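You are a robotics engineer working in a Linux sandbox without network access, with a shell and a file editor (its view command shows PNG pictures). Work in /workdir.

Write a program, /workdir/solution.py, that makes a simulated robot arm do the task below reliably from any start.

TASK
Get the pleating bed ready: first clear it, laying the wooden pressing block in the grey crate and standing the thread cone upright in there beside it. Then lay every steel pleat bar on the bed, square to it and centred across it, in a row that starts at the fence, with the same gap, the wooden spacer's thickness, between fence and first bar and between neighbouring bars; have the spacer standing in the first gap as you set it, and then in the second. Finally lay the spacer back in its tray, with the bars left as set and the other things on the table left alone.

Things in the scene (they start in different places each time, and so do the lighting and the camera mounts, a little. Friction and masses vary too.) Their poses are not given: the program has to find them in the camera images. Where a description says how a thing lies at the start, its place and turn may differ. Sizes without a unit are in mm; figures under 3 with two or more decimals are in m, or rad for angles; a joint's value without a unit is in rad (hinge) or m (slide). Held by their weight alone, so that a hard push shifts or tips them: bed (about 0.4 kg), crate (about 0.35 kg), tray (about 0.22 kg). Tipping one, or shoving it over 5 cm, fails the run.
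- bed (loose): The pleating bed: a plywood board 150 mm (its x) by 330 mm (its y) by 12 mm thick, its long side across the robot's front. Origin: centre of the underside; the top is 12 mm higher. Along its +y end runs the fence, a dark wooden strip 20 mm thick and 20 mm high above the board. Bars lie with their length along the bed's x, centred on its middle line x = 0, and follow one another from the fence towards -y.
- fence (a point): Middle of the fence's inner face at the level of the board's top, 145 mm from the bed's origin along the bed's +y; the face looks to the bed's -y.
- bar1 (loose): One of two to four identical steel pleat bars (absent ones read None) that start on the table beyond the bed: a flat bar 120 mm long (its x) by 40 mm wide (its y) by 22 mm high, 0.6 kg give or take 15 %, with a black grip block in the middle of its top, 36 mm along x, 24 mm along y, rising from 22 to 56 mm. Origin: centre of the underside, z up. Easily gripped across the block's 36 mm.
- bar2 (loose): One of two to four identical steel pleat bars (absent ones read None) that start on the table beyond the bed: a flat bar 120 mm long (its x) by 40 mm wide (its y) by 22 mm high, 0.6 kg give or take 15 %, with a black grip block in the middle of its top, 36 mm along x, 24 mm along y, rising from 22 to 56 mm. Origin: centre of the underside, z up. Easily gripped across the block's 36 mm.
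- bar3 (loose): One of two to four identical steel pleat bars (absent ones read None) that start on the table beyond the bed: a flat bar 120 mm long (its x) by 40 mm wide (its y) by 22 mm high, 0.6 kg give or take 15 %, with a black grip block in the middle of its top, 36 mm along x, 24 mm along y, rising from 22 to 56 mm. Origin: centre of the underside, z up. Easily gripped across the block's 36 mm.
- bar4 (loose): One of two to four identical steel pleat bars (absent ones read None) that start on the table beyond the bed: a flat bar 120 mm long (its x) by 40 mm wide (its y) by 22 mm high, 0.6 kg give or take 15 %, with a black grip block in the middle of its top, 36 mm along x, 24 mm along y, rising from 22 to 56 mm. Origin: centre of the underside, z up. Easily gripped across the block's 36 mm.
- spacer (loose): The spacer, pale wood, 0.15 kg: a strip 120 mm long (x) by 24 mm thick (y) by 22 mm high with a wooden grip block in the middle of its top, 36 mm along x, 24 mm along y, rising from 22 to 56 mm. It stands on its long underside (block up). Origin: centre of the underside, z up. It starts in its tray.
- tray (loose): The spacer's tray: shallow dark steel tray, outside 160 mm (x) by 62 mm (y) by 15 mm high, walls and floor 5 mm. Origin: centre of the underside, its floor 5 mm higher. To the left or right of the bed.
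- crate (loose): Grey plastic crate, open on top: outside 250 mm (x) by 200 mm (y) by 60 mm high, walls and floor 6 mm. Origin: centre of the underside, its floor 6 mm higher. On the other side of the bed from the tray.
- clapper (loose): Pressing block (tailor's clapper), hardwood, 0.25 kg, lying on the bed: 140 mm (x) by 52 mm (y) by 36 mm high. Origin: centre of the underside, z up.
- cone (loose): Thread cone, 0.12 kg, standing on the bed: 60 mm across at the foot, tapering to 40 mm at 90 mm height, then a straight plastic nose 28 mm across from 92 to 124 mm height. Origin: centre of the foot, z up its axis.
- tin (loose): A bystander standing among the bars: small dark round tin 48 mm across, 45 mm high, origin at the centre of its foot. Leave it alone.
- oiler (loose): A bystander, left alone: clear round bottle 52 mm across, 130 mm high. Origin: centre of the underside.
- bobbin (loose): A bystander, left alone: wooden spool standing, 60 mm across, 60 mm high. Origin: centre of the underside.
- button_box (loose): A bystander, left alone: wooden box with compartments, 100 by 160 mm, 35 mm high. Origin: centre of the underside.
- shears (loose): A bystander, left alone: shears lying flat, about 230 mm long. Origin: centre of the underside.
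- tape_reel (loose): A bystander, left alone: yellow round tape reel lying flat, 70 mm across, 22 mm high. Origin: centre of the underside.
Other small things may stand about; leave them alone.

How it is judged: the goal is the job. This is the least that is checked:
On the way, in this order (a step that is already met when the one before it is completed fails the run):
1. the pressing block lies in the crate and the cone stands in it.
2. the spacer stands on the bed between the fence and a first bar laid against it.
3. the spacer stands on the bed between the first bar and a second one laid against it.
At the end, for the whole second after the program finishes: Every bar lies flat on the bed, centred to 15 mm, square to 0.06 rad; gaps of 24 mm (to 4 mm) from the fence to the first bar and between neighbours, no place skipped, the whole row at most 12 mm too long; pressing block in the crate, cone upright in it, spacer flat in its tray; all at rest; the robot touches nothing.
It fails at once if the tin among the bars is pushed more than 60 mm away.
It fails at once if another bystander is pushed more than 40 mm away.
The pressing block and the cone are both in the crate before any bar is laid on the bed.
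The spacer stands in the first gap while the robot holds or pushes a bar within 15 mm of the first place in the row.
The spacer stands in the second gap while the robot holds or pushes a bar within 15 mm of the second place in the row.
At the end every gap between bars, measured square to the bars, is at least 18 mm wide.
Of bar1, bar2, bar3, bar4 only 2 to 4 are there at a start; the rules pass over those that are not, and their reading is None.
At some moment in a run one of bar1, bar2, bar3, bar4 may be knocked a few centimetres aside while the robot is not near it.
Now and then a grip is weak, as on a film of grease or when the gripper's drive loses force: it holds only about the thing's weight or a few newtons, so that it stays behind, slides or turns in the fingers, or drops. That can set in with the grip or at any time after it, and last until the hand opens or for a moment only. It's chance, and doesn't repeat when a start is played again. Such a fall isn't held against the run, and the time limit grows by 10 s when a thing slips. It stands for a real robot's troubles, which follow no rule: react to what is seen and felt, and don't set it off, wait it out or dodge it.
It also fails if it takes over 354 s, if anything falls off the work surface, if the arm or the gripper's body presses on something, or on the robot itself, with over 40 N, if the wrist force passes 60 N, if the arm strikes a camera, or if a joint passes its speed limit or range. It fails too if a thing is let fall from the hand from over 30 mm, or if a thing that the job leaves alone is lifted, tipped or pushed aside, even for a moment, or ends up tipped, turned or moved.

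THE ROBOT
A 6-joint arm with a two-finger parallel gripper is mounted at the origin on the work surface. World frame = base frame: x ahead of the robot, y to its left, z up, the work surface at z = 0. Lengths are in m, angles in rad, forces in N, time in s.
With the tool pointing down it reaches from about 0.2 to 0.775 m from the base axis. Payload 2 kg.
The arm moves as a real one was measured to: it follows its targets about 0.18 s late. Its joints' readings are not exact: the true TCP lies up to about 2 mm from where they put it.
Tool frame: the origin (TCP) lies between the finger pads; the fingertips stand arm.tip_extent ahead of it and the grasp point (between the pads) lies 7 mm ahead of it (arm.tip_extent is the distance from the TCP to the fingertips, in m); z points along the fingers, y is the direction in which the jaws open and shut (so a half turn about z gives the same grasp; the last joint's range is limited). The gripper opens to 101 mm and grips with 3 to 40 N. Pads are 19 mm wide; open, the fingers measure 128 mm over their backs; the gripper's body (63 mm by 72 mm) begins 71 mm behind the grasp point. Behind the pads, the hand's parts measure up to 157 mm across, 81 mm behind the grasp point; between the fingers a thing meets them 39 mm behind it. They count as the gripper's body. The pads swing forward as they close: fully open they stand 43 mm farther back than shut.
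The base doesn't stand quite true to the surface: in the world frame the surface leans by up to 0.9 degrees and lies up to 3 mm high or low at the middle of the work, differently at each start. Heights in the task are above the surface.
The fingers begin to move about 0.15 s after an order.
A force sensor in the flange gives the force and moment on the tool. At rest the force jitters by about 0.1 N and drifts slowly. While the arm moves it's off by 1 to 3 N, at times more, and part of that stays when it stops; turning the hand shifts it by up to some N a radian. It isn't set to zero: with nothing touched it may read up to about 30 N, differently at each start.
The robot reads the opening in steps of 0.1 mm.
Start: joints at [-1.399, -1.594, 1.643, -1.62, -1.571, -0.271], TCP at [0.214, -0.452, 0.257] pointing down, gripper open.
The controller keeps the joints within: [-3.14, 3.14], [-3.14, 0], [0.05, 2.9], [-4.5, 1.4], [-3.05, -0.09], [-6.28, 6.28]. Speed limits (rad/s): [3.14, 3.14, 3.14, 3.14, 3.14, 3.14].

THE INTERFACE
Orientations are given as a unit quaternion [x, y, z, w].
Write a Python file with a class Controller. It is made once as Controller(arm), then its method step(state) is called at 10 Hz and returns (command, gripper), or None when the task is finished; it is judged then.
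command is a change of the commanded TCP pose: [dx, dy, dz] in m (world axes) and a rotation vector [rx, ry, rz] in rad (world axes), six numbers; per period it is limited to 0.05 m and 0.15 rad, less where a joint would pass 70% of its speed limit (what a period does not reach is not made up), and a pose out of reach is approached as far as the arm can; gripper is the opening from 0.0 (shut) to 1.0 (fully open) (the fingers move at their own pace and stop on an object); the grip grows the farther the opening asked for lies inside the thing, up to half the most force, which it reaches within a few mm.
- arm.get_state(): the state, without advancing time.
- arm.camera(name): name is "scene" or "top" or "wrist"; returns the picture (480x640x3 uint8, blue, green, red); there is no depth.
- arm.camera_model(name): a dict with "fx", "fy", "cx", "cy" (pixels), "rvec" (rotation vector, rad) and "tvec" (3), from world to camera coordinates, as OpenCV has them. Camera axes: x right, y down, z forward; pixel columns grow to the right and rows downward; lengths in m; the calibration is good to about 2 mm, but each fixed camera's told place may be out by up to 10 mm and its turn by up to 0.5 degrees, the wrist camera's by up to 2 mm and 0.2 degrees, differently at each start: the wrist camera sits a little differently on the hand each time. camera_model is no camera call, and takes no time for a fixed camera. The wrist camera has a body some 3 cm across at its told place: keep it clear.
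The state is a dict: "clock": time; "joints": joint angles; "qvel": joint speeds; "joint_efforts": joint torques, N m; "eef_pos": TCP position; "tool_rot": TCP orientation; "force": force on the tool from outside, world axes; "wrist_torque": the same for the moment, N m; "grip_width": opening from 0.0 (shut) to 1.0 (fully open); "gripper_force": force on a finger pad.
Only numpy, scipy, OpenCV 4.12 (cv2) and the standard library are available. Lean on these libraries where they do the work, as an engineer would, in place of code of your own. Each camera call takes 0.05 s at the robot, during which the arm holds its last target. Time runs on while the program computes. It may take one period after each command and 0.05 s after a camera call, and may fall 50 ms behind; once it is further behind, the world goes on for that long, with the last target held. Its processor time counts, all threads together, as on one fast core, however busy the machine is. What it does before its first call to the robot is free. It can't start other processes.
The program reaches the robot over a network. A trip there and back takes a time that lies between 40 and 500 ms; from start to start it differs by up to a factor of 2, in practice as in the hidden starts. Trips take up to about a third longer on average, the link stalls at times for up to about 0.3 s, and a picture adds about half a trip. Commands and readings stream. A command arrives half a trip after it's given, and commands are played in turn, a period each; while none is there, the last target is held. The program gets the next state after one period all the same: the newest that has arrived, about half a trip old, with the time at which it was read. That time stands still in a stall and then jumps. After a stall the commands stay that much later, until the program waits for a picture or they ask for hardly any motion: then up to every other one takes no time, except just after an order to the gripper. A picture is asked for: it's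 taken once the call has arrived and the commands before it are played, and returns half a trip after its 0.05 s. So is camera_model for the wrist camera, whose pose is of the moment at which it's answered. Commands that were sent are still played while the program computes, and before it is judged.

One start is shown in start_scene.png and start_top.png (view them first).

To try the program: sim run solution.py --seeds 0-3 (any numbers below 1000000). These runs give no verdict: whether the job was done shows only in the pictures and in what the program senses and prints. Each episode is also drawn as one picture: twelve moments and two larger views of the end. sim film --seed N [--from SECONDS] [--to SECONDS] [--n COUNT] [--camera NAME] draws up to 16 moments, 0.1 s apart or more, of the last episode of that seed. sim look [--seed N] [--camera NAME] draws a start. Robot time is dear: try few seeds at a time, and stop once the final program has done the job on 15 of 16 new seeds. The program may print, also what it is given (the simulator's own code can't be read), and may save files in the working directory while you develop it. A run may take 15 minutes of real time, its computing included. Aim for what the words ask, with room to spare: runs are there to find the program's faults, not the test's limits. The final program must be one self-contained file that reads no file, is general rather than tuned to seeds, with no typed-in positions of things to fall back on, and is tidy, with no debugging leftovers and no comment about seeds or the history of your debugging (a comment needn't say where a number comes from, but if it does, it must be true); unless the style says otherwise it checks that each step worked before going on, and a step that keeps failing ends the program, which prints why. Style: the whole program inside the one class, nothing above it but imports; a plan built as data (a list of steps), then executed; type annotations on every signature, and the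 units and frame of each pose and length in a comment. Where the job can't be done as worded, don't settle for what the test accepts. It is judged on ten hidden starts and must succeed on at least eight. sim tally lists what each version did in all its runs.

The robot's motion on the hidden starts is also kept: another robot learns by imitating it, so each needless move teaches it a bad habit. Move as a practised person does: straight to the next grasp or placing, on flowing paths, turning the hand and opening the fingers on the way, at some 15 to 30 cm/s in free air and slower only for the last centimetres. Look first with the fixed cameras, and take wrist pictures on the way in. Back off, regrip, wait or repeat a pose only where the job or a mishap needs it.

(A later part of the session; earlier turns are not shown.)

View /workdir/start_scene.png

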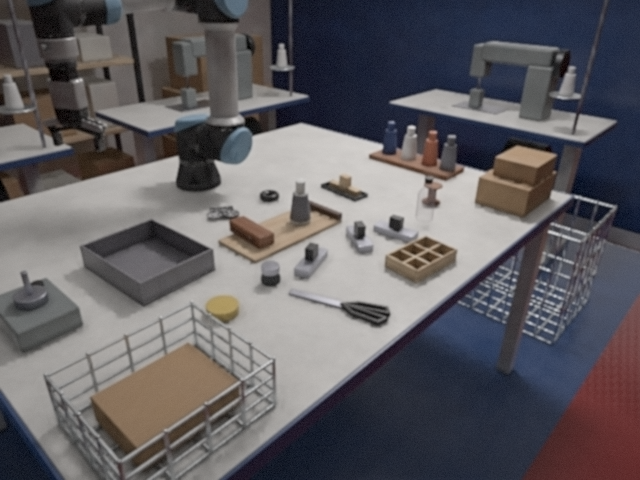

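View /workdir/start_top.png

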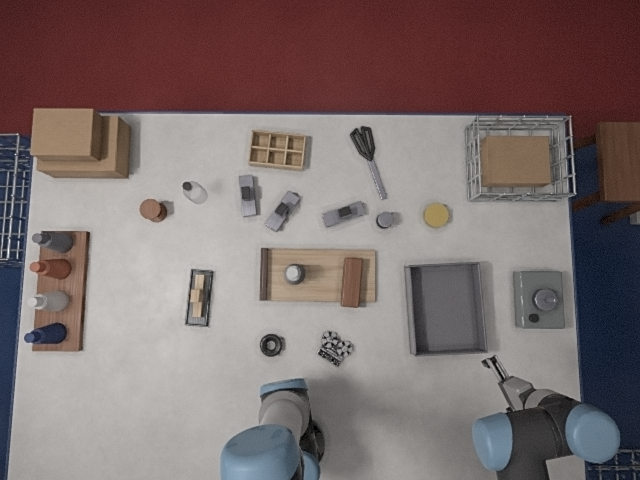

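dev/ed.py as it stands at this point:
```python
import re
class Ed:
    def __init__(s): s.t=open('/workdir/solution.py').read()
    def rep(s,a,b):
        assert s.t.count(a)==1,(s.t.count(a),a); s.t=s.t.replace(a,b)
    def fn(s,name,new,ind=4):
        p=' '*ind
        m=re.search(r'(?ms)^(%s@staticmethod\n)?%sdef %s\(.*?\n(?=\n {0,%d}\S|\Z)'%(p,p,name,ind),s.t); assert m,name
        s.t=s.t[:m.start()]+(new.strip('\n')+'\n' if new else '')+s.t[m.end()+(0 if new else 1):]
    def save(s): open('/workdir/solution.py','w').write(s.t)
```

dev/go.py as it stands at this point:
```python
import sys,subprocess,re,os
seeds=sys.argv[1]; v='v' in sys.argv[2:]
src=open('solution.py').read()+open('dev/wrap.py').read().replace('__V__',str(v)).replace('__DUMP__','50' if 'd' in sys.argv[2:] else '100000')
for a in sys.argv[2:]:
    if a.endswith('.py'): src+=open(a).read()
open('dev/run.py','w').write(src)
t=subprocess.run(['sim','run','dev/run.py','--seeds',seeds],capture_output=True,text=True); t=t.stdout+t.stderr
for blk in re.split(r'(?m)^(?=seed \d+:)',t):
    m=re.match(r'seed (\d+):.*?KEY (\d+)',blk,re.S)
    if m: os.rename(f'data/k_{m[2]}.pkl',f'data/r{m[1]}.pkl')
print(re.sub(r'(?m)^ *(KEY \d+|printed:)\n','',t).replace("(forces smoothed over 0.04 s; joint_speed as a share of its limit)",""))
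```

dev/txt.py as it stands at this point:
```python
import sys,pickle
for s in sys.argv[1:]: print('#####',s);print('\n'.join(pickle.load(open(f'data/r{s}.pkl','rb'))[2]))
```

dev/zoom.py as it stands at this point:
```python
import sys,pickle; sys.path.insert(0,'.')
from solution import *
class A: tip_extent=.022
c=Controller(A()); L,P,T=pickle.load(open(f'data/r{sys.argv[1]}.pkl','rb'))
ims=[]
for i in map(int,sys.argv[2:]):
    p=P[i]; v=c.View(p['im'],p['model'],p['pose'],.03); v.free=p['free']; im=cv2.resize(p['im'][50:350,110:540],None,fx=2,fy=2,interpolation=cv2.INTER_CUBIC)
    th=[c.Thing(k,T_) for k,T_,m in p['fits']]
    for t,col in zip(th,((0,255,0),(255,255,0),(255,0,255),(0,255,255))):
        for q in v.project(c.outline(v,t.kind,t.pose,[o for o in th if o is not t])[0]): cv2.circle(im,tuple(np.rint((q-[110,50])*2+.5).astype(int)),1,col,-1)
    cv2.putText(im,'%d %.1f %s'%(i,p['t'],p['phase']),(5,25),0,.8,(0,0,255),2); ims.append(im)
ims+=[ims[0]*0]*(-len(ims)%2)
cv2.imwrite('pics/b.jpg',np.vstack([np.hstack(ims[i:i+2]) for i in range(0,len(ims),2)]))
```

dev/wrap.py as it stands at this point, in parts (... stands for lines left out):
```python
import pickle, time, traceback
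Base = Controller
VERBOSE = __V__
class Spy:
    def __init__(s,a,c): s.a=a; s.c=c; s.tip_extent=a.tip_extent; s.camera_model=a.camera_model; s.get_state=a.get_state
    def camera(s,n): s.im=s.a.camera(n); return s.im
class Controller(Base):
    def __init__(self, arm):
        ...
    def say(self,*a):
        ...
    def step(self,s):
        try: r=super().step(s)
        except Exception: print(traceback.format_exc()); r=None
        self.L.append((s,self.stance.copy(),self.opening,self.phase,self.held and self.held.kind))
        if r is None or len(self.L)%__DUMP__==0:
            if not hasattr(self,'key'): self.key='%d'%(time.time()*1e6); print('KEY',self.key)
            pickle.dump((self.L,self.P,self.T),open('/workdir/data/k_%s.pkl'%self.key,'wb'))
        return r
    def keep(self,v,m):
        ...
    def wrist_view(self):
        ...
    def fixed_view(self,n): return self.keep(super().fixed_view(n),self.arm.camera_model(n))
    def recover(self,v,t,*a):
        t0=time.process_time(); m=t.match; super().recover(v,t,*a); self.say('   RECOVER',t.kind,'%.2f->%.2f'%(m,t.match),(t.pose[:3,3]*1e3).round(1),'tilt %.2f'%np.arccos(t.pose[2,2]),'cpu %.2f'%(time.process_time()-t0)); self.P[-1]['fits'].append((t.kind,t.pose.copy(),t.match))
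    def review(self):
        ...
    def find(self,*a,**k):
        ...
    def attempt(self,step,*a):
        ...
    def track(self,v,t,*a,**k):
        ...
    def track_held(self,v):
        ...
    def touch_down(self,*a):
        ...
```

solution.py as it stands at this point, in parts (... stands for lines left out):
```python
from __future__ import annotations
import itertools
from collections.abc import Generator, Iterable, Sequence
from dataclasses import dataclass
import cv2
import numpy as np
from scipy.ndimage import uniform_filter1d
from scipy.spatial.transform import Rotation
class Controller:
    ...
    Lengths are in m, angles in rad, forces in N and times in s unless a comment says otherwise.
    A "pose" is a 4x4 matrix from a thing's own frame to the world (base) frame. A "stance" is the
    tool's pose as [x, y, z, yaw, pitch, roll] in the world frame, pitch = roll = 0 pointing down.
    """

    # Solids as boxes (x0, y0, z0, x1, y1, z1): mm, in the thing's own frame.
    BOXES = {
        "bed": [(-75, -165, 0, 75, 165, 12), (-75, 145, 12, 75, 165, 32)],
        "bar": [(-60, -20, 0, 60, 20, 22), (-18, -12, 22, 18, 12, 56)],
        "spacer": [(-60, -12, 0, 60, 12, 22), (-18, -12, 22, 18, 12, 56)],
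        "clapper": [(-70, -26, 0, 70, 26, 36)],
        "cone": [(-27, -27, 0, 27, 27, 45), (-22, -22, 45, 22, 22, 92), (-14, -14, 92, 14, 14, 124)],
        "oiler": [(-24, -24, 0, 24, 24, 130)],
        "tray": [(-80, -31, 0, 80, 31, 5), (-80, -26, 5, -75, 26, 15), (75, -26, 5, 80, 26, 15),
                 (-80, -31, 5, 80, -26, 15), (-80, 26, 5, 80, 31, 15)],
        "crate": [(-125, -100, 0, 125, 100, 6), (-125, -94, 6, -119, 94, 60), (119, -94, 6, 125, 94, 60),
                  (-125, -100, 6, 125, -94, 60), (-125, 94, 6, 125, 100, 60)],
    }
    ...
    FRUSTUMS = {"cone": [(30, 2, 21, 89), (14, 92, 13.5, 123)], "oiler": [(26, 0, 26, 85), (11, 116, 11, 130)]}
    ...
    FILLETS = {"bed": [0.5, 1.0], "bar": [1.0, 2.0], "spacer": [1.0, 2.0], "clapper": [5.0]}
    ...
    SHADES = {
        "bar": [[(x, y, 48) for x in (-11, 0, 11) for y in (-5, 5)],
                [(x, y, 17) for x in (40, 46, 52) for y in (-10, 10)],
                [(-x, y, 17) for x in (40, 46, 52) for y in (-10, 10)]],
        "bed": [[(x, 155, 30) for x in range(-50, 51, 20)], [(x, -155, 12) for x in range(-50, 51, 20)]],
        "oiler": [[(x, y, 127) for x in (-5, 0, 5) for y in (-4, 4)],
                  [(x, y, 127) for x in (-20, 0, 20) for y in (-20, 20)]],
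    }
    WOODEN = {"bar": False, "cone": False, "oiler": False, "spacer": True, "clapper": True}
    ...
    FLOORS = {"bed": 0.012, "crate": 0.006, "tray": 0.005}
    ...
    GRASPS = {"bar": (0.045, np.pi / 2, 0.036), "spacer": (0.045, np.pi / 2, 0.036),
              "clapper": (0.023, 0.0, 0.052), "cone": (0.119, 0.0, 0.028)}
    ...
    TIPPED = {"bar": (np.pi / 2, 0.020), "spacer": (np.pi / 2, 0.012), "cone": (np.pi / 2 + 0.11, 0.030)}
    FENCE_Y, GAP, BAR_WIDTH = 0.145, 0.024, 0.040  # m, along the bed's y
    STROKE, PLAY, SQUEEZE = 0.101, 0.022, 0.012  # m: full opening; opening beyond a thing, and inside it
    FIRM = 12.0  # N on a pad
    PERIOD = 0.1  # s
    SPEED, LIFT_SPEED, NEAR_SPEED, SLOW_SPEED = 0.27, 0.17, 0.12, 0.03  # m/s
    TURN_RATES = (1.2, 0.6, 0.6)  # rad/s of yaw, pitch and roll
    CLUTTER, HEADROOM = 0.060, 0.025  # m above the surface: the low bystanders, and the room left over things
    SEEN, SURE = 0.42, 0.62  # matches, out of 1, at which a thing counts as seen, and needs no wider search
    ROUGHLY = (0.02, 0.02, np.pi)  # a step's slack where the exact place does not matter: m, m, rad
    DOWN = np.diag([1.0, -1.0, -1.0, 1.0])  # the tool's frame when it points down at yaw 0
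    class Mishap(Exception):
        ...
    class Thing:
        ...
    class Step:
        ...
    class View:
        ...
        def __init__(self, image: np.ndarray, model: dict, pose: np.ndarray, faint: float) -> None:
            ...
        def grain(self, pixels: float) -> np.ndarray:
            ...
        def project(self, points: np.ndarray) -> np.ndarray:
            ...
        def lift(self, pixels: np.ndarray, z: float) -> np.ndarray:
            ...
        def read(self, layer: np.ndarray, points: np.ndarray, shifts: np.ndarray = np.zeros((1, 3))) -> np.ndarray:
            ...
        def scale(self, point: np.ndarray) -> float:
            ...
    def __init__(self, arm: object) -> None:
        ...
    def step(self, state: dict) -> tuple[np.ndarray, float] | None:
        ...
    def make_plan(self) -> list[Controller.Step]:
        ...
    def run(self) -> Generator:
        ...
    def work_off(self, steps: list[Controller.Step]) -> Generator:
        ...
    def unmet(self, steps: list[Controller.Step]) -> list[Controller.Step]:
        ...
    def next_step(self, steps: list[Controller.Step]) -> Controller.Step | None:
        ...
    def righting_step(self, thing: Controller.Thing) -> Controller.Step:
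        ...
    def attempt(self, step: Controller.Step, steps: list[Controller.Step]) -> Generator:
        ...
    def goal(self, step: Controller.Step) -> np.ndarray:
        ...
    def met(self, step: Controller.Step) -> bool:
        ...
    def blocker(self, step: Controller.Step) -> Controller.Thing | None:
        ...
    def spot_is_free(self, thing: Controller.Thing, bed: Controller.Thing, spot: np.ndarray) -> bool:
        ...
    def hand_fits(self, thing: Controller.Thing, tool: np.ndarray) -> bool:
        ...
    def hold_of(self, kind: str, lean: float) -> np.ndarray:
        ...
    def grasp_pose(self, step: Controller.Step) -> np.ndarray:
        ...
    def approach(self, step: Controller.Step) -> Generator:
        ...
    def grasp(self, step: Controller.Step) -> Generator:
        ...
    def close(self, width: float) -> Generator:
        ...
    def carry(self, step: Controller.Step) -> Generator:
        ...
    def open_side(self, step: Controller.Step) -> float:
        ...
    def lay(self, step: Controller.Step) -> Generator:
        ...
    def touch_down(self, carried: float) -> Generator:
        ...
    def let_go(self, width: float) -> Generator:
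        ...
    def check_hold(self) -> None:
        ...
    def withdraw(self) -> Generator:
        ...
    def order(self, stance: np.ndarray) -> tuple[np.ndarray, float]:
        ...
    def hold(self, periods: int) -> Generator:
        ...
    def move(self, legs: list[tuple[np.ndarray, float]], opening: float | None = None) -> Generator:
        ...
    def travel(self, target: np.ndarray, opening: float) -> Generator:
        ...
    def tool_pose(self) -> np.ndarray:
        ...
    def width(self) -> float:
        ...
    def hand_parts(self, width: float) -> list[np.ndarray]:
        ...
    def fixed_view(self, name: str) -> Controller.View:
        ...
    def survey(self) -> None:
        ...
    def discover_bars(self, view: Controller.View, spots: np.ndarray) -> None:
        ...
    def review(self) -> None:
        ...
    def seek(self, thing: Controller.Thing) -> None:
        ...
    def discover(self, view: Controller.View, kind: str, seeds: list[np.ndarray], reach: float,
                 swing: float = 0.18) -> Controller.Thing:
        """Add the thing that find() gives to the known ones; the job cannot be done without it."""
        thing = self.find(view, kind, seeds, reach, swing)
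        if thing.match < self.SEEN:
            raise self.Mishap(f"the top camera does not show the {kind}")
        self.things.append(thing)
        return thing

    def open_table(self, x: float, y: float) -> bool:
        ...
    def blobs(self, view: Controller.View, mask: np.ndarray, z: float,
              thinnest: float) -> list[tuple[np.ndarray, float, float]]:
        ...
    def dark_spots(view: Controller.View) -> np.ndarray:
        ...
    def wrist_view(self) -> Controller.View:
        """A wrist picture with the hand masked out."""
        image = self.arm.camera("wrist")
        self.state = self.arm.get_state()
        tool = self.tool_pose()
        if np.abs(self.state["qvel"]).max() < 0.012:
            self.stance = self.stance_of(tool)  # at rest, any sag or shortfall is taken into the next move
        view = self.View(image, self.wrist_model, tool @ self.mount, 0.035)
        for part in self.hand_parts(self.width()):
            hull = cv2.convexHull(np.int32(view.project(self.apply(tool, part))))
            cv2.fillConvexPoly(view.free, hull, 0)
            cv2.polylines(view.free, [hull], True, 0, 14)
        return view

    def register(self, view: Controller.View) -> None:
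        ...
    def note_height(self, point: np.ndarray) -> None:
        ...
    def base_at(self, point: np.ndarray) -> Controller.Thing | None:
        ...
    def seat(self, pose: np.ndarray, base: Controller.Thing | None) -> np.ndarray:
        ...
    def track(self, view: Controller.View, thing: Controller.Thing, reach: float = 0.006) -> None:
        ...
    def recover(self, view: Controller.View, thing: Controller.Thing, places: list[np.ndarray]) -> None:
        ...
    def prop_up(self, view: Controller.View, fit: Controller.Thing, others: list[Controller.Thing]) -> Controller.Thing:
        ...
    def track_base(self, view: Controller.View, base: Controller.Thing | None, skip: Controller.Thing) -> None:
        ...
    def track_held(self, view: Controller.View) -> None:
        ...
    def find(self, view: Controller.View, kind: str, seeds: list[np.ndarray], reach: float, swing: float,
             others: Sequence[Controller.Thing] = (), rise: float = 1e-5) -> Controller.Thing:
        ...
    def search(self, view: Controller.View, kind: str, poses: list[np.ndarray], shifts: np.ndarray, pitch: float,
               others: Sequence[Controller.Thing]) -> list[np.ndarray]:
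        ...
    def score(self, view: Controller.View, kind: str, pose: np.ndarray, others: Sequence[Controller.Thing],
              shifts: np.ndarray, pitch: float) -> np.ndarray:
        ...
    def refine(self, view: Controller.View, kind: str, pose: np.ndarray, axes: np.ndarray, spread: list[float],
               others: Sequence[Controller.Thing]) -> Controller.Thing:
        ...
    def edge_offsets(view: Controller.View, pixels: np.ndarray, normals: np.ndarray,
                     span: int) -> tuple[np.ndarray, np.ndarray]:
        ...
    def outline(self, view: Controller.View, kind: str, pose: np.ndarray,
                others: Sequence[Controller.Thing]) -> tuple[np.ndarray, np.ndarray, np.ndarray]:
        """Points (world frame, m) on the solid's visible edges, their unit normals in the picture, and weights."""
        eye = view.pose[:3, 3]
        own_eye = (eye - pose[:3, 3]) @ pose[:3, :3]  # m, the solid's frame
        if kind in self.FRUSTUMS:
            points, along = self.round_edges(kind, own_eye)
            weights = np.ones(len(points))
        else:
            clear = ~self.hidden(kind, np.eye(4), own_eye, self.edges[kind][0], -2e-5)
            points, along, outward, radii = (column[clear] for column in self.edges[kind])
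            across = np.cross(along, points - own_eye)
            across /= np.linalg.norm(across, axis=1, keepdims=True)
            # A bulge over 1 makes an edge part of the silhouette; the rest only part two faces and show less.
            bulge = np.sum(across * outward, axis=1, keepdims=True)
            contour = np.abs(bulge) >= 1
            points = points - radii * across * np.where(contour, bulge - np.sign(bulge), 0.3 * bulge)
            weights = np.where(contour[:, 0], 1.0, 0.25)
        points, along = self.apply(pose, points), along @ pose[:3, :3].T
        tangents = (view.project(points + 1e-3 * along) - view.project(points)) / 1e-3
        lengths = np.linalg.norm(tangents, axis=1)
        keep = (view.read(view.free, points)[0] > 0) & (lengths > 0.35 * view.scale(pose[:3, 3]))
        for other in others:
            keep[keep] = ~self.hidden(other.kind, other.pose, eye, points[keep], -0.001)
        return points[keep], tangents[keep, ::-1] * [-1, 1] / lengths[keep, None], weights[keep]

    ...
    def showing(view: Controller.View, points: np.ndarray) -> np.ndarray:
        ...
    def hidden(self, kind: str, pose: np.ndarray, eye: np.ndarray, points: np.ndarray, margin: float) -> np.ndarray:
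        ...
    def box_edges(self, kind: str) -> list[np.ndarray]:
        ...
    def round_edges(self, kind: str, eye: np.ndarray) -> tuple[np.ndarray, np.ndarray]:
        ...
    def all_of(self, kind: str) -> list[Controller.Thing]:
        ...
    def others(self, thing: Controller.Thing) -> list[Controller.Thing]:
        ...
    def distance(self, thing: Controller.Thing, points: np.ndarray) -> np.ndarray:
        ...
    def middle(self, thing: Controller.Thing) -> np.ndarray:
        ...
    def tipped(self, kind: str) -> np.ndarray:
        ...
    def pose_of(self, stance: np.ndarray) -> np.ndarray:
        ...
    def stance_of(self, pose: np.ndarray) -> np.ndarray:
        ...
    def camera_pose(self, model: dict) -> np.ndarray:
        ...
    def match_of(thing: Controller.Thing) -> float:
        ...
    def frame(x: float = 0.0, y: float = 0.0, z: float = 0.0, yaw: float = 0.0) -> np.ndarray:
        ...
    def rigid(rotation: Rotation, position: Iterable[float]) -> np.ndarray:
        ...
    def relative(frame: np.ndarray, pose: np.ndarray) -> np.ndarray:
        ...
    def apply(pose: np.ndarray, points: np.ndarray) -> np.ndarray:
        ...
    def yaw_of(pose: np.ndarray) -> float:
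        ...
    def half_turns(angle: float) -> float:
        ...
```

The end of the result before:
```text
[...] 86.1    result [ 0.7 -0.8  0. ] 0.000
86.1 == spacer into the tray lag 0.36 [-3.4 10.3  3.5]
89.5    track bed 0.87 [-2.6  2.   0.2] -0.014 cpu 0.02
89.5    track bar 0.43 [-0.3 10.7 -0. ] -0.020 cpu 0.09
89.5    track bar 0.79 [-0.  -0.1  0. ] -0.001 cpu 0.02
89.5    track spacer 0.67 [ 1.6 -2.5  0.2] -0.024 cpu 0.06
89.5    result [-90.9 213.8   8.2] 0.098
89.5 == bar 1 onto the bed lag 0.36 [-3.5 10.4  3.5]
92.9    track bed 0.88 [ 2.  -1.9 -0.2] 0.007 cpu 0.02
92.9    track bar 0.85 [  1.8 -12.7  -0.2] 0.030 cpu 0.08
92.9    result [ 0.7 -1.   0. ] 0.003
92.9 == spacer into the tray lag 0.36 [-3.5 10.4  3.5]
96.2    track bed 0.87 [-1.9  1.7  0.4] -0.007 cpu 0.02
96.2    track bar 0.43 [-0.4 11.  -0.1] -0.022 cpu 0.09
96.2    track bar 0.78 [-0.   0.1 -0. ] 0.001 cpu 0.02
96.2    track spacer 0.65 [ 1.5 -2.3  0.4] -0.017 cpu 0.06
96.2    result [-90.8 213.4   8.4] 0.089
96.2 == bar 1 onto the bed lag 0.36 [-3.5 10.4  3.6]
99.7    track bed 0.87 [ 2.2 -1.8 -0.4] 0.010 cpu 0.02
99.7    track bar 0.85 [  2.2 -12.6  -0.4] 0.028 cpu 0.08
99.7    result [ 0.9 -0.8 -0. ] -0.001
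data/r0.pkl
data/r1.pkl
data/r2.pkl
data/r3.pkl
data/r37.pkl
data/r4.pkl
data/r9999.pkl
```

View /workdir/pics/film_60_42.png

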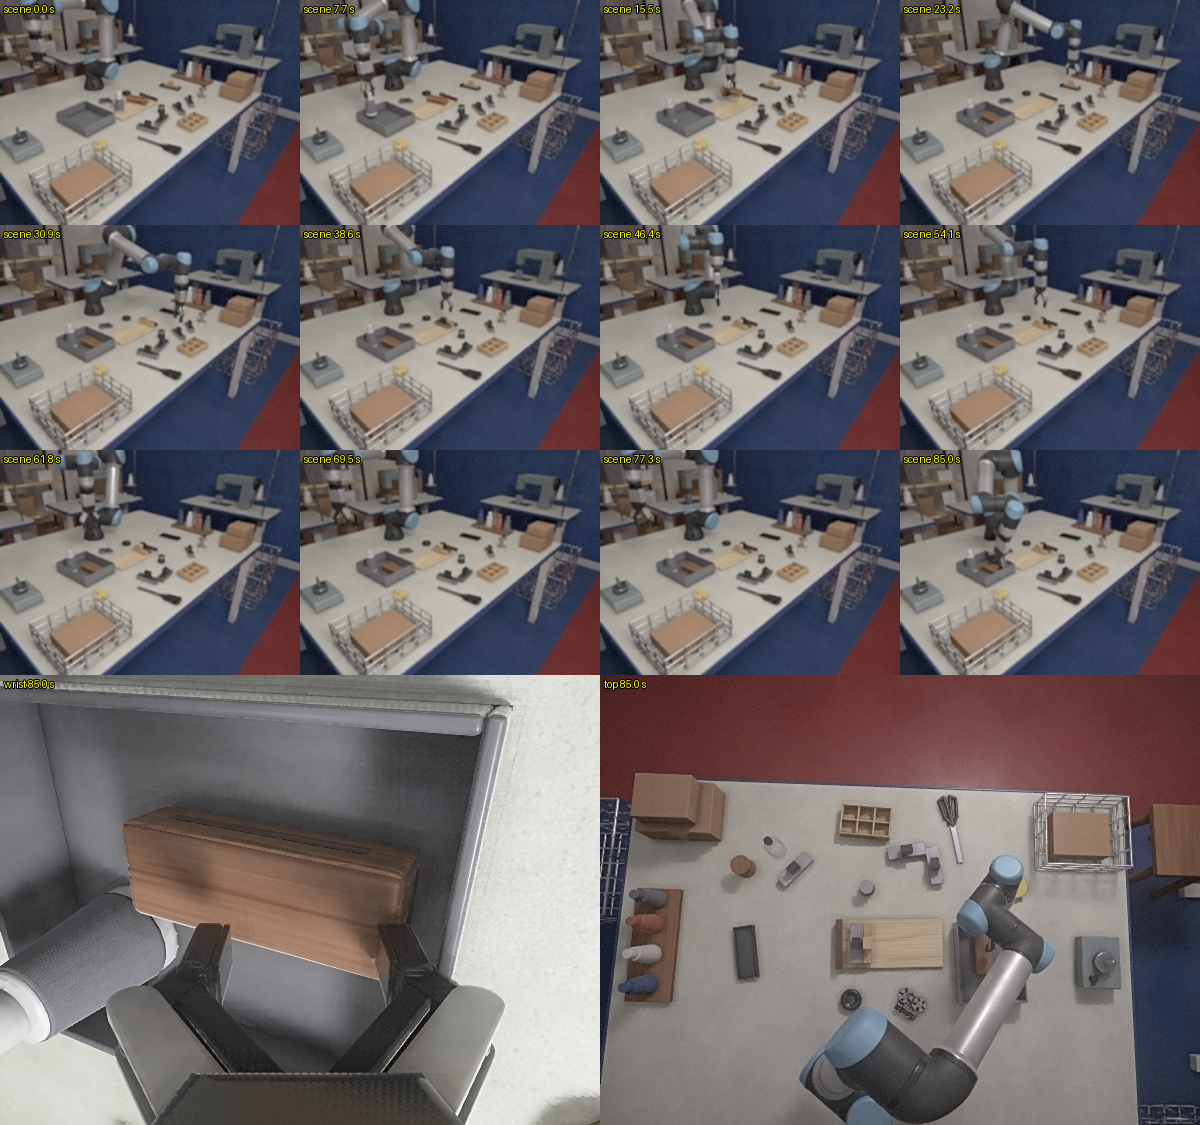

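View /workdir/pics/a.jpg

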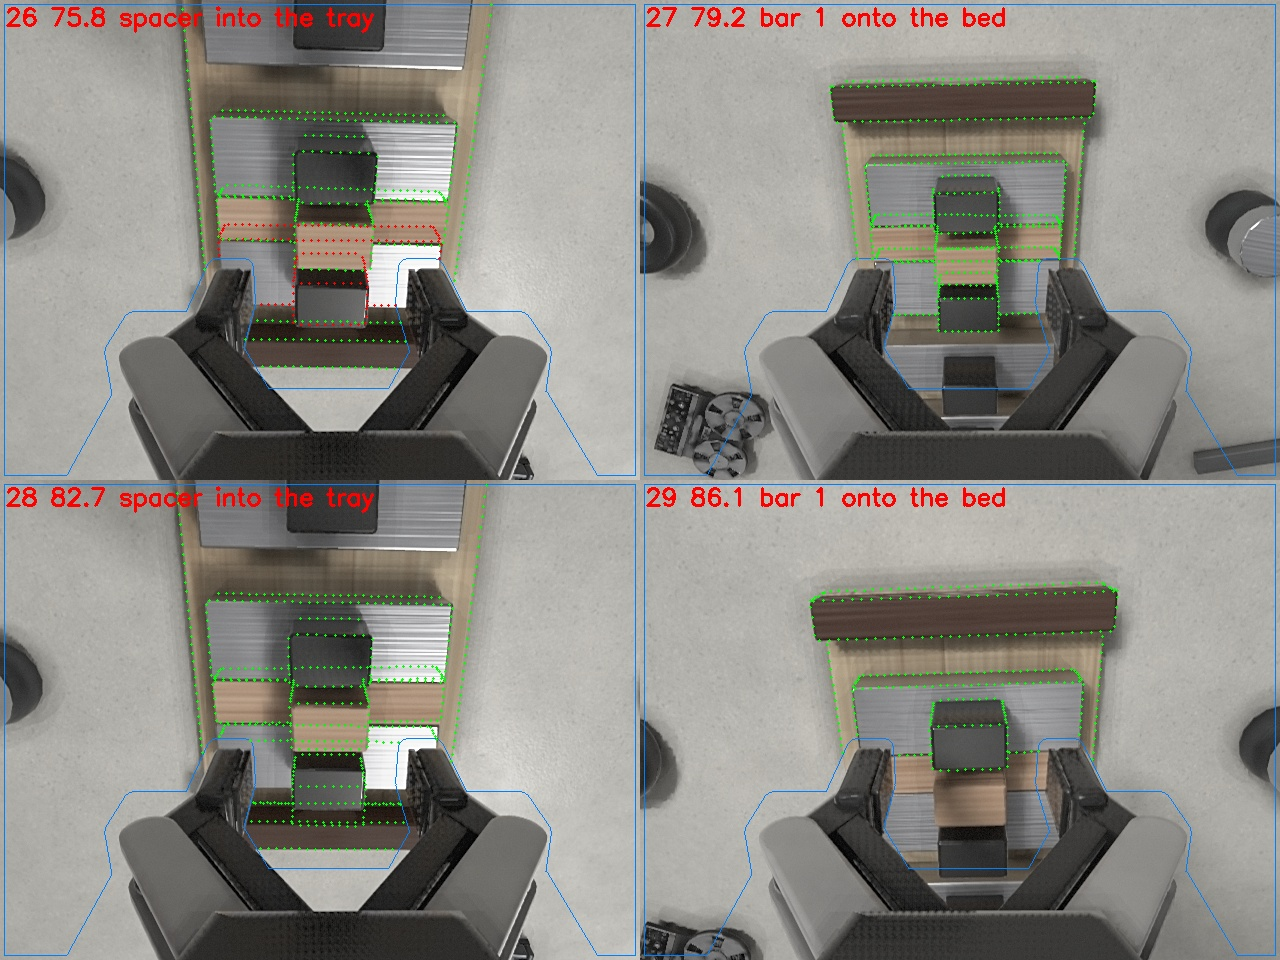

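```bash
cd /workdir; cat > dev/e5.py <<'E'
from ed import Ed
e=Ed()
e.rep('''        self.things.append(thing)
        return thing''','''        if kind != "bed":  # the others look the same after half a turn
            thing.pose = self.frame(*thing.pose[:3, 3], self.half_turns(self.yaw_of(thing.pose)))
        self.things.append(thing)
        return thing''')
e.save()
p='/workdir/dev/wrap.py'; t=open(p).read()
t=t.replace("if r is None or len(self.L)%__DUMP__==0:","if r is None or len(self.L)%__DUMP__==0 or getattr(self,'dirty',0):\n            self.dirty=0")
t=t.replace("t0=time.process_time(); m=t.match;","self.dirty=1; t0=time.process_time(); m=t.match;")
open(p,'w').write(t)
E
(cd dev; python3 e5.py); cat > dev/cut.py <<'E'

W=Controller
class Controller(W):
    def seek(self,t):
        super().seek(t); raise RuntimeError('cut')
E
python3 dev/go.py 42 dev/cut.py | tail -5;  python3 dev/txt.py 42 | awk '$1>20'; python3 dev/zoom.py 42 9 10 14 15 16 17
```

View /workdir/pics/b.jpg

```text
    58.1 s, spacer out of the way: the place is not as it was left.
    Stopped: 'spacer out of the way' keeps failing.
seed 42 drawn, picture: /workdir/pics/film_61_42.png
1 run

23.4    track tray 0.76 [-2.7 -4.9  1.6] -0.001 cpu 0.02
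23.4    track spacer 0.85 [-3.3 -4.3  6.2] -0.012 cpu 0.07
27.6    held spacer 0.89 [-0.1 -2.5 -0.4] [-0.002 -0.    -0.001] settle 0.0 cpu 0.03
27.6    track bed 0.82 [-1.2 -0.7 -0.2] -0.001 cpu 0.01
28.7    touch after -0.8
29.2    track bed 0.86 [-0.  -0.2  1.1] 0.003 cpu 0.01
29.2    track spacer 0.57 [ 0.6 -0.6  1.3] 0.002 cpu 0.06
29.2    result [ 1.  -0.4  0.3] -0.000
29.2 == bar 1 onto the bed lag 0.38 [1.2 3.7 0. ]
31.3    track bar 0.68 [-1.1 -3.5  2.8] 0.000 cpu 0.08
35.4    held bar 0.68 [-0.2 -1.2  0.2] [ 0.001 -0.     0.001] settle 0.0 cpu 0.04
35.4    track bed 0.78 [ 1.5 -0.7  0.7] 0.003 cpu 0.02
35.4    track spacer 0.68 [-0.2  1.3 -0.1] -0.003 cpu 0.01
37.1    touch after 2.0
37.6    track bed 0.81 [-1.5  1.6 -0.8] -0.003 cpu 0.02
37.6    track spacer 0.73 [ 0.4 -2.   0. ] 0.011 cpu 0.02
37.6    track bar 0.55 [ 0.4 -0.4 -0.4] 0.013 cpu 0.08
37.6    result [ 1.6 -1.1  0.3] 0.016
37.6 == spacer into gap 2 lag 0.38 [ 4.3  4.3 -1.1]
39.0    track bed 0.82 [0.1 2.4 0.2] 0.003 cpu 0.02
39.0    track bar 0.78 [ 0.  -0.3 -0.3] -0.015 cpu 0.02
39.0    track spacer 0.72 [-0.2  2.1  0.1] -0.018 cpu 0.05
42.2    held spacer 0.86 [-0.3 -1.8  1.3] [-0.001 -0.     0.012] settle 0.0 cpu 0.03
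42.2    track bed 0.87 [ 0.5 -1.9 -1.3] -0.004 cpu 0.02
42.2    track bar 0.61 [ 0.  -0.7  0.1] 0.032 cpu 0.08
42.2    result [-1.2 -9.1 34.7] 0.016
42.2 == spacer out of the way lag 0.38 [ 4.3  4.3 -1.1]
45.2    held spacer 0.89 [0.  0.4 0.2] [-0.002 -0.    -0.001] settle 0.0 cpu 0.03
45.2    result [ 0.   0.3 32. ] -0.001
45.2 == spacer out of the way lag 0.38 [ 4.3  4.3 -1.1]
46.5    held spacer 0.89 [0.  0.  0.1] [-0.001 -0.    -0.   ] settle 0.0 cpu 0.03
46.5    result [ 0.   0.  32.1] -0.000
46.5 == spacer out of the way lag 0.38 [ 4.3  4.3 -1.1]
47.7    held spacer 0.89 [-0.  0.  0.] [-0.001 -0.     0.001] settle 0.0 cpu 0.03
47.7    result [-0.  0. 32.] 0.001
47.7 == spacer out of the way lag 0.38 [ 4.3  4.3 -1.1]
49.0    held spacer 0.89 [0. 0. 0.] [-0.001 -0.    -0.   ] settle 0.0 cpu 0.02
49.0    result [ 0.  0. 32.] -0.000
49.0 == spacer out of the way lag 0.38 [ 4.3  4.3 -1.1]
50.3    held spacer 0.89 [-0. -0.  0.] [-0. -0. -0.] settle 0.0 cpu 0.03
50.3    result [-0.  0. 32.] -0.000
50.3 == spacer out of the way lag 0.38 [ 4.3  4.3 -1.1]
51.6    held spacer 0.89 [ 0. -0.  0.] [-0. -0. -0.] settle 0.0 cpu 0.02
51.6    result [ 0. -0. 32.] -0.000
51.6 == spacer out of the way lag 0.38 [ 4.3  4.3 -1.1]
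52.9    held spacer 0.89 [-0.  0. -0.] [-0. -0.  0.] settle 0.0 cpu 0.02
52.9    result [-0.  0. 32.] 0.000
52.9 == spacer out of the way lag 0.38 [ 4.3  4.3 -1.1]
54.2    held spacer 0.89 [0. 0. 0.] [-0. -0. -0.] settle 0.0 cpu 0.03
54.2    result [ 0.  0. 32.] -0.000
54.2 == spacer out of the way lag 0.38 [ 4.3  4.3 -1.1]
55.5    held spacer 0.89 [-0. -0. -0.] [-0. -0.  0.] settle 0.0 cpu 0.03
55.5    result [-0. -0. 32.] 0.000
55.5 == spacer out of the way lag 0.38 [ 4.3  4.3 -1.1]
56.8    held spacer 0.89 [0. 0. 0.] [-0. -0. -0.] settle 0.0 cpu 0.03
56.8    result [ 0.  0. 32.] -0.000
56.8 == spacer out of the way lag 0.38 [ 4.3  4.3 -1.1]
58.1    held spacer 0.89 [ 0. -0. -0.] [-0. -0. -0.] settle 0.0 cpu 0.03
58.1    result [-0. -0. 32.] -0.000
```

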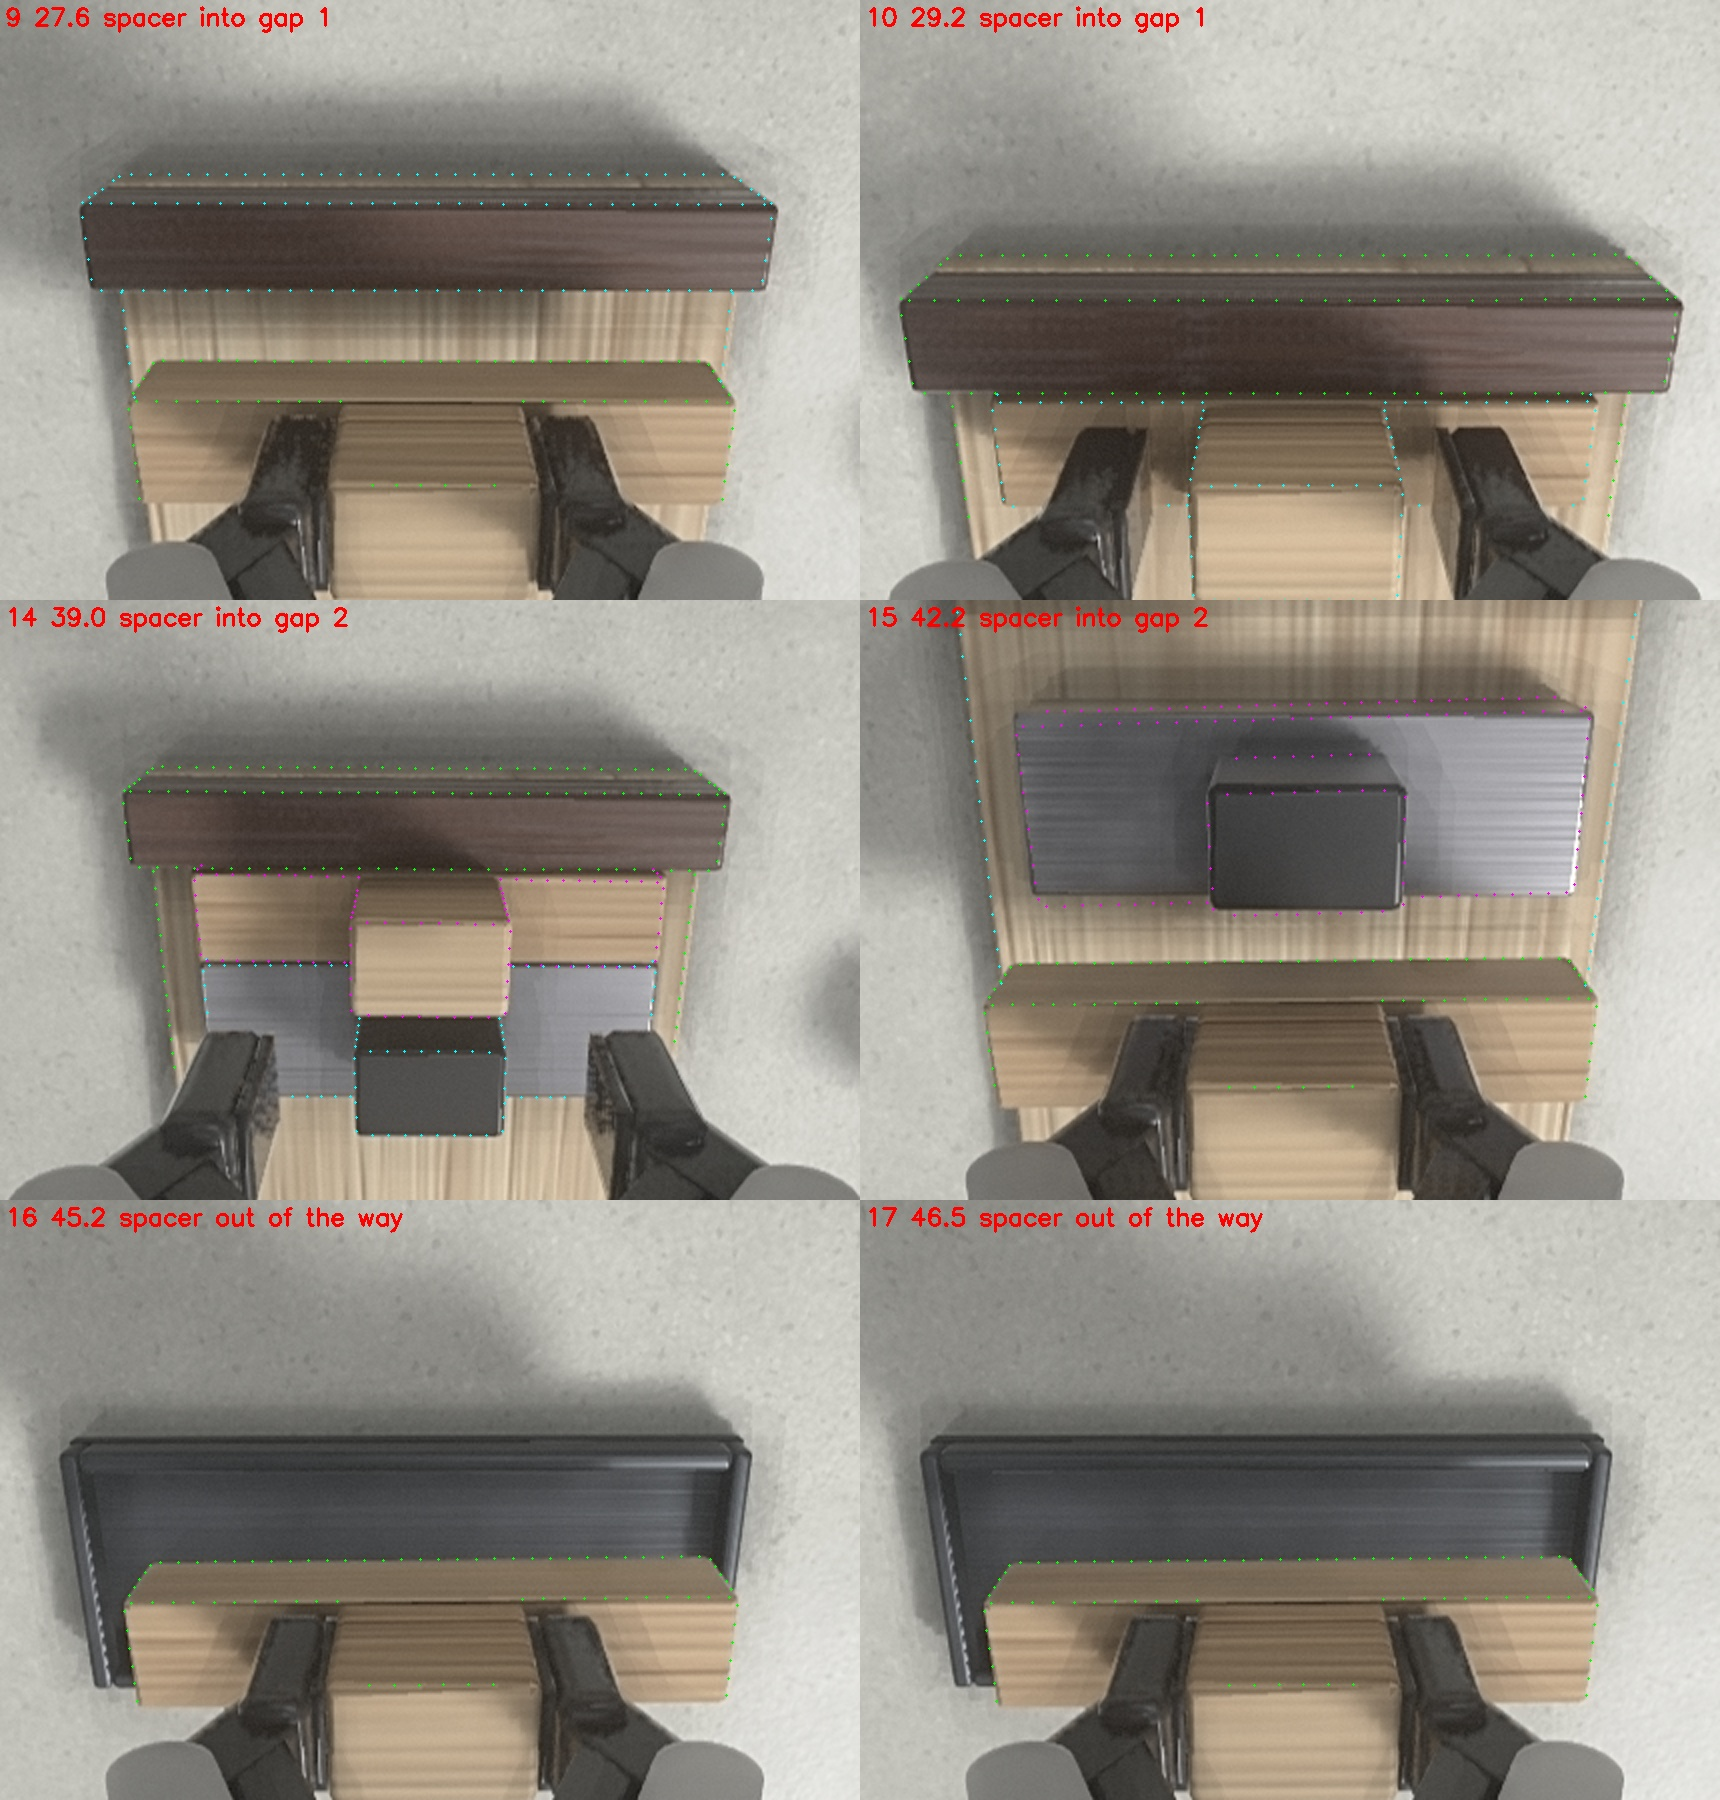

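```bash
cd /workdir; cat > dev/bench.py <<'E'
import sys,pickle,os,collections; os.environ['OMP_NUM_THREADS']='1'; os.environ['OPENBLAS_NUM_THREADS']='1'
import numpy as np, cv2
from multiprocessing import Pool
SRC=open('solution.py').read()
class A: tip_extent=.022
def work(a):
    subs,seed,tmax=a; cv2.setNumThreads(1); s=SRC
    for x,y in subs: assert x in s,x; s=s.replace(x,y)
    g={'__name__':'__main__'}; exec(s,g); c=g['Controller'](A()); c.note_height=lambda *a:None
    L,P,T=pickle.load(open(f'data/b{seed}.pkl','rb')); out=[]; rng=np.random.default_rng(0)
    for i,p in enumerate(P):
        if p['pose'][2,3]>.55 or p['t']>tmax or i<4: continue
        v=c.View(p['im'],p['model'],p['pose'],float(s.split('tool @ self.mount, ')[1].split(')')[0])); v.free=p['free']; c.neutral=p['neutral']
        c.things=[c.Thing(k,t,1.) for k,t in p['things']]; F=[]
        for n,(k,T0,m) in enumerate(p['fits']):
            t=min(c.all_of(k),key=lambda t:np.linalg.norm(t.pose[:3,3]-T0[:3,3])); t.pose=T0
            if not(n==0 and p['state']['gripper_force']>1): F.append(t)
        for t in F:
            T0=t.pose; R=[]
            for r in range(5):
                dz=rng.normal()*.001; c.surface=p['surface']+[0,0,dz]; b=None if t.kind in c.FLOORS else c.base_at(T0[:3,3])
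                if b: b0=b.pose; b.pose=c.frame(z=dz)@b0
                t.pose=T0@c.frame(rng.normal()*.0015,rng.normal()*.0015,0,rng.normal()*(.005 if t.kind in c.FLOORS else .012)); c.track(v,t,.01 if t.kind in c.FLOORS else .006)
                if b: b.pose=b0
                e=c.relative(T0,t.pose); R.append([*e[:3,3]*1e3,c.yaw_of(e)*60*(t.kind!='cone'),t.match])
            t.pose=T0; R=np.array(R); d=np.ptp(R[:,:4],axis=0)
            if t.kind=='bed' and not len(c.showing(v,c.apply(T0,np.array([[0,.149,.032]])))): d[1]=0
            out.append((t.kind,seed,i,*d,R[:,4].min()))
    return out
def bench(name,subs,sets,show=False):
    with Pool(4) as p: O=sum(p.map(work,[(subs,s,t) for s,t in sets]),[])
    print('##',name)
    for k in ('bar','spacer','bed','tray','crate','cone','clapper'):
        D=np.array([o[3:] for o in O if o[0]==k]); w=D[:,[1,3]].max(1)
        print('  %-7s n%3d mean'%(k,len(D)),D[:,:4].mean(0).round(2),'max',D[:,:4].max(0).round(1),'bad',(w>1.2).sum(),'match',np.percentile(D[:,4],[0,10,50]).round(2))
    if show:
        for o in O:
            if o[0] in('bar','spacer','bed') and max(o[4],o[6])>1.2: print(o[:3],np.round(o[3:],2))
SETS=[(0,73),(1,99),(2,99),(3,71),(4,99),(37,99),(42,43)]
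E
for s in 0 1 2 3 4 37 42; do cp data/r$s.pkl data/b$s.pkl; done
cat > dev/b1.py <<'E'
from bench import *
W="weights = np.where(contour[:, 0], 1.0, 0.25)"
top=(W,"weights = np.where(outward @ pose[2, :3] > 0.5, np.where(contour[:, 0], 1.0, 0.7), 0.3)")
fence=("(-75, 145, 12, 75, 165, 32)","(-75, 145, 12, 75, 164.8, 32)")
bench('base',[],SETS,1)
bench('top',[top],SETS)
bench('top+fence',[top,fence],SETS,1)
E
time python3 dev/b1.py
```

```text
## base
  bar     n103 mean [0.18 0.61 1.62 0.35] max [0.6 2.4 4.6 2.8] bad 16 match [0.52 0.64 0.77]
  spacer  n 61 mean [0.17 0.85 1.63 0.51] max [1.5 5.2 3.9 2.7] bad 19 match [0.34 0.61 0.7 ]
  bed     n 89 mean [0.34 0.19 0.72 0.14] max [2.1 1.5 2.8 1.4] bad 4 match [0.69 0.83 0.89]
  tray    n 15 mean [0.57 0.36 1.19 0.05] max [3.4 1.4 5.4 0.4] bad 3 match [0.69 0.7  0.8 ]
  crate   n 18 mean [1.35 2.65 3.48 0.22] max [6.1 5.6 7.5 1.2] bad 13 match [0.65 0.67 0.8 ]
  cone    n  4 mean [0.94 0.41 2.26 0.  ] max [1.7 0.7 5.  0. ] bad 0 match [0.6  0.6  0.62]
  clapper n 14 mean [0.92 0.54 1.97 0.35] max [2.  1.3 5.7 0.8] bad 1 match [0.73 0.75 0.83]
('spacer', 0, 10) [0.1  1.36 2.53 0.27 0.65]
('spacer', 0, 12) [0.3  1.65 3.93 0.37 0.67]
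('bar', 0, 14) [0.35 1.55 2.62 0.34 0.68]
('bed', 0, 18) [2.06 0.   0.31 1.37 0.86]
('spacer', 1, 12) [0.18 1.37 3.3  0.06 0.72]
('bar', 1, 13) [0.13 1.69 2.73 0.57 0.71]
('spacer', 1, 15) [0.27 1.4  2.13 0.24 0.61]
('bar', 1, 18) [0.54 1.46 2.11 0.5  0.64]
('spacer', 2, 9) [0.17 1.33 2.19 0.71 0.67]
('spacer', 2, 12) [0.2  1.92 3.75 2.69 0.63]
('bar', 2, 12) [0.08 1.11 1.59 1.91 0.56]
('bed', 2, 15) [0.48 1.52 0.66 0.18 0.89]
('spacer', 2, 15) [0.21 1.32 1.91 0.53 0.63]
('bed', 2, 22) [0.27 1.32 0.7  0.16 0.89]
('bar', 2, 22) [0.32 1.64 2.47 1.39 0.56]
('spacer', 2, 22) [0.07 0.42 1.95 1.72 0.66]
('spacer', 3, 14) [0.21 0.57 2.52 1.58 0.71]
('bed', 3, 16) [0.53 1.21 0.28 0.23 0.9 ]
('spacer', 3, 19) [0.32 1.17 2.78 1.37 0.71]
('spacer', 4, 10) [0.07 1.49 2.33 0.46 0.66]
('bar', 4, 13) [0.2  1.26 2.   0.43 0.68]
('bar', 4, 14) [0.23 1.71 2.73 0.68 0.69]
('bar', 4, 16) [0.27 1.29 1.54 0.74 0.71]
('spacer', 4, 16) [0.07 1.34 2.1  0.82 0.5 ]
('bar', 4, 26) [0.12 2.36 4.34 2.75 0.74]
('bar', 4, 26) [0.18 1.5  2.46 0.44 0.65]
('spacer', 37, 10) [0.28 1.77 2.68 1.6  0.56]
('spacer', 37, 13) [0.1  0.51 0.73 1.27 0.67]
('bar', 37, 13) [0.05 1.48 2.35 0.6  0.7 ]
('bar', 37, 14) [0.12 1.55 2.6  0.44 0.69]
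('spacer', 37, 16) [0.71 3.51 2.16 0.33 0.41]
('spacer', 37, 19) [0.09 1.38 2.   1.13 0.58]
('bar', 37, 26) [0.38 1.37 2.38 0.08 0.7 ]
('spacer', 37, 26) [0.08 0.62 1.27 1.32 0.62]
('spacer', 42, 10) [1.51 5.17 1.48 0.94 0.34]
('bar', 42, 13) [0.26 1.46 2.17 0.57 0.54]
('bar', 42, 14) [0.18 1.4  2.47 0.15 0.7 ]
('spacer', 42, 14) [0.1  0.87 1.02 1.56 0.69]
('bar', 42, 15) [0.21 1.36 1.63 1.87 0.55]
## top
  bar     n103 mean [0.18 0.65 1.77 0.42] max [0.7 1.8 4.5 2.5] bad 17 match [0.56 0.67 0.8 ]
  spacer  n 61 mean [0.19 0.7  1.68 0.54] max [0.9 2.  3.6 3. ] bad 11 match [0.49 0.64 0.75]
  bed     n 89 mean [0.39 0.19 0.63 0.14] max [2.1 1.6 2.8 1.4] bad 5 match [0.78 0.83 0.89]
  tray    n 15 mean [0.88 1.07 1.07 0.65] max [4.4 3.5 5.1 2.9] bad 5 match [0.64 0.66 0.76]
  crate   n 18 mean [0.79 1.93 2.5  0.26] max [6.  5.8 5.8 1. ] bad 11 match [0.64 0.66 0.76]
  cone    n  4 mean [0.94 0.41 2.26 0.  ] max [1.7 0.7 5.  0. ] bad 0 match [0.6  0.6  0.62]
  clapper n 14 mean [1.53 0.34 1.72 0.31] max [3.7 1.4 5.6 0.9] bad 1 match [0.71 0.75 0.79]
## top+fence
  bar     n103 mean [0.18 0.65 1.77 0.42] max [0.7 1.8 4.5 2.5] bad 17 match [0.56 0.67 0.8 ]
  spacer  n 61 mean [0.19 0.7  1.68 0.54] max [0.9 2.  3.6 3. ] bad 11 match [0.49 0.64 0.75]
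  bed     n 89 mean [0.42 0.22 0.7  0.16] max [3.  2.1 2.8 1.4] bad 6 match [0.71 0.81 0.89]
  tray    n 15 mean [0.88 1.07 1.07 0.65] max [4.4 3.5 5.1 2.9] bad 5 match [0.64 0.66 0.76]
  crate   n 18 mean [0.79 1.93 2.5  0.26] max [6.  5.8 5.8 1. ] bad 11 match [0.64 0.66 0.76]
  cone    n  4 mean [0.94 0.41 2.26 0.  ] max [1.7 0.7 5.  0. ] bad 0 match [0.6  0.6  0.62]
  clapper n 14 mean [1.53 0.34 1.72 0.31] max [3.7 1.4 5.6 0.9] bad 1 match [0.71 0.75 0.79]
('spacer', 0, 10) [0.27 0.71 2.85 2.72 0.64]
('bar', 0, 14) [0.25 1.4  2.54 0.76 0.75]
('spacer', 0, 16) [0.19 1.05 2.04 1.33 0.66]
('bar', 0, 17) [0.36 1.58 2.87 0.45 0.77]
('bed', 0, 18) [2.06 0.   0.31 1.37 0.86]
('spacer', 1, 12) [0.63 1.57 3.38 0.38 0.71]
('bar', 1, 12) [0.17 0.69 1.51 1.22 0.67]
('bar', 1, 13) [0.14 1.69 2.71 0.81 0.74]
('spacer', 1, 15) [0.21 1.18 2.01 1.59 0.65]
('bar', 1, 18) [0.58 1.37 2.06 0.56 0.68]
('bar', 1, 19) [0.05 1.26 1.98 0.61 0.74]
('spacer', 2, 9) [0.18 1.09 2.29 3.   0.7 ]
('bar', 2, 10) [0.27 1.47 1.83 1.14 0.69]
('bar', 2, 12) [0.2  1.11 1.76 2.54 0.6 ]
('bar', 2, 13) [0.07 1.25 2.51 0.07 0.61]
('bar', 2, 21) [0.27 1.41 2.26 1.31 0.77]
('bed', 2, 22) [0.22 1.26 0.9  0.12 0.89]
('bar', 2, 22) [0.16 1.52 2.47 0.71 0.61]
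('spacer', 3, 13) [0.22 0.94 1.61 1.29 0.78]
('spacer', 3, 19) [0.41 0.58 2.74 1.38 0.76]
('bar', 3, 22) [0.12 1.26 3.07 0.02 0.79]
('bed', 4, 13) [1.15 2.12 0.32 0.56 0.81]
('bar', 4, 13) [0.1  1.38 2.28 0.76 0.71]
('bar', 4, 14) [0.19 1.78 2.73 0.84 0.73]
('spacer', 4, 16) [0.13 1.46 2.24 0.76 0.58]
('bar', 4, 26) [0.2  1.21 2.39 0.12 0.72]
('bed', 37, 5) [0.36 1.42 0.94 0.29 0.89]
('spacer', 37, 10) [0.4  1.99 2.76 2.1  0.64]
('bar', 37, 14) [0.15 1.33 2.54 0.56 0.75]
('spacer', 37, 16) [0.2  1.4  2.24 0.75 0.49]
('spacer', 42, 10) [0.62 1.38 2.97 0.22 0.5 ]
('bed', 42, 12) [0.67 1.48 1.62 0.05 0.79]
('bed', 42, 13) [3.01 1.5  1.62 0.92 0.74]
('bar', 42, 13) [0.08 0.87 1.94 1.42 0.56]

real	0m28.710s
user	1m28.683s
sys	0m2.122s
```

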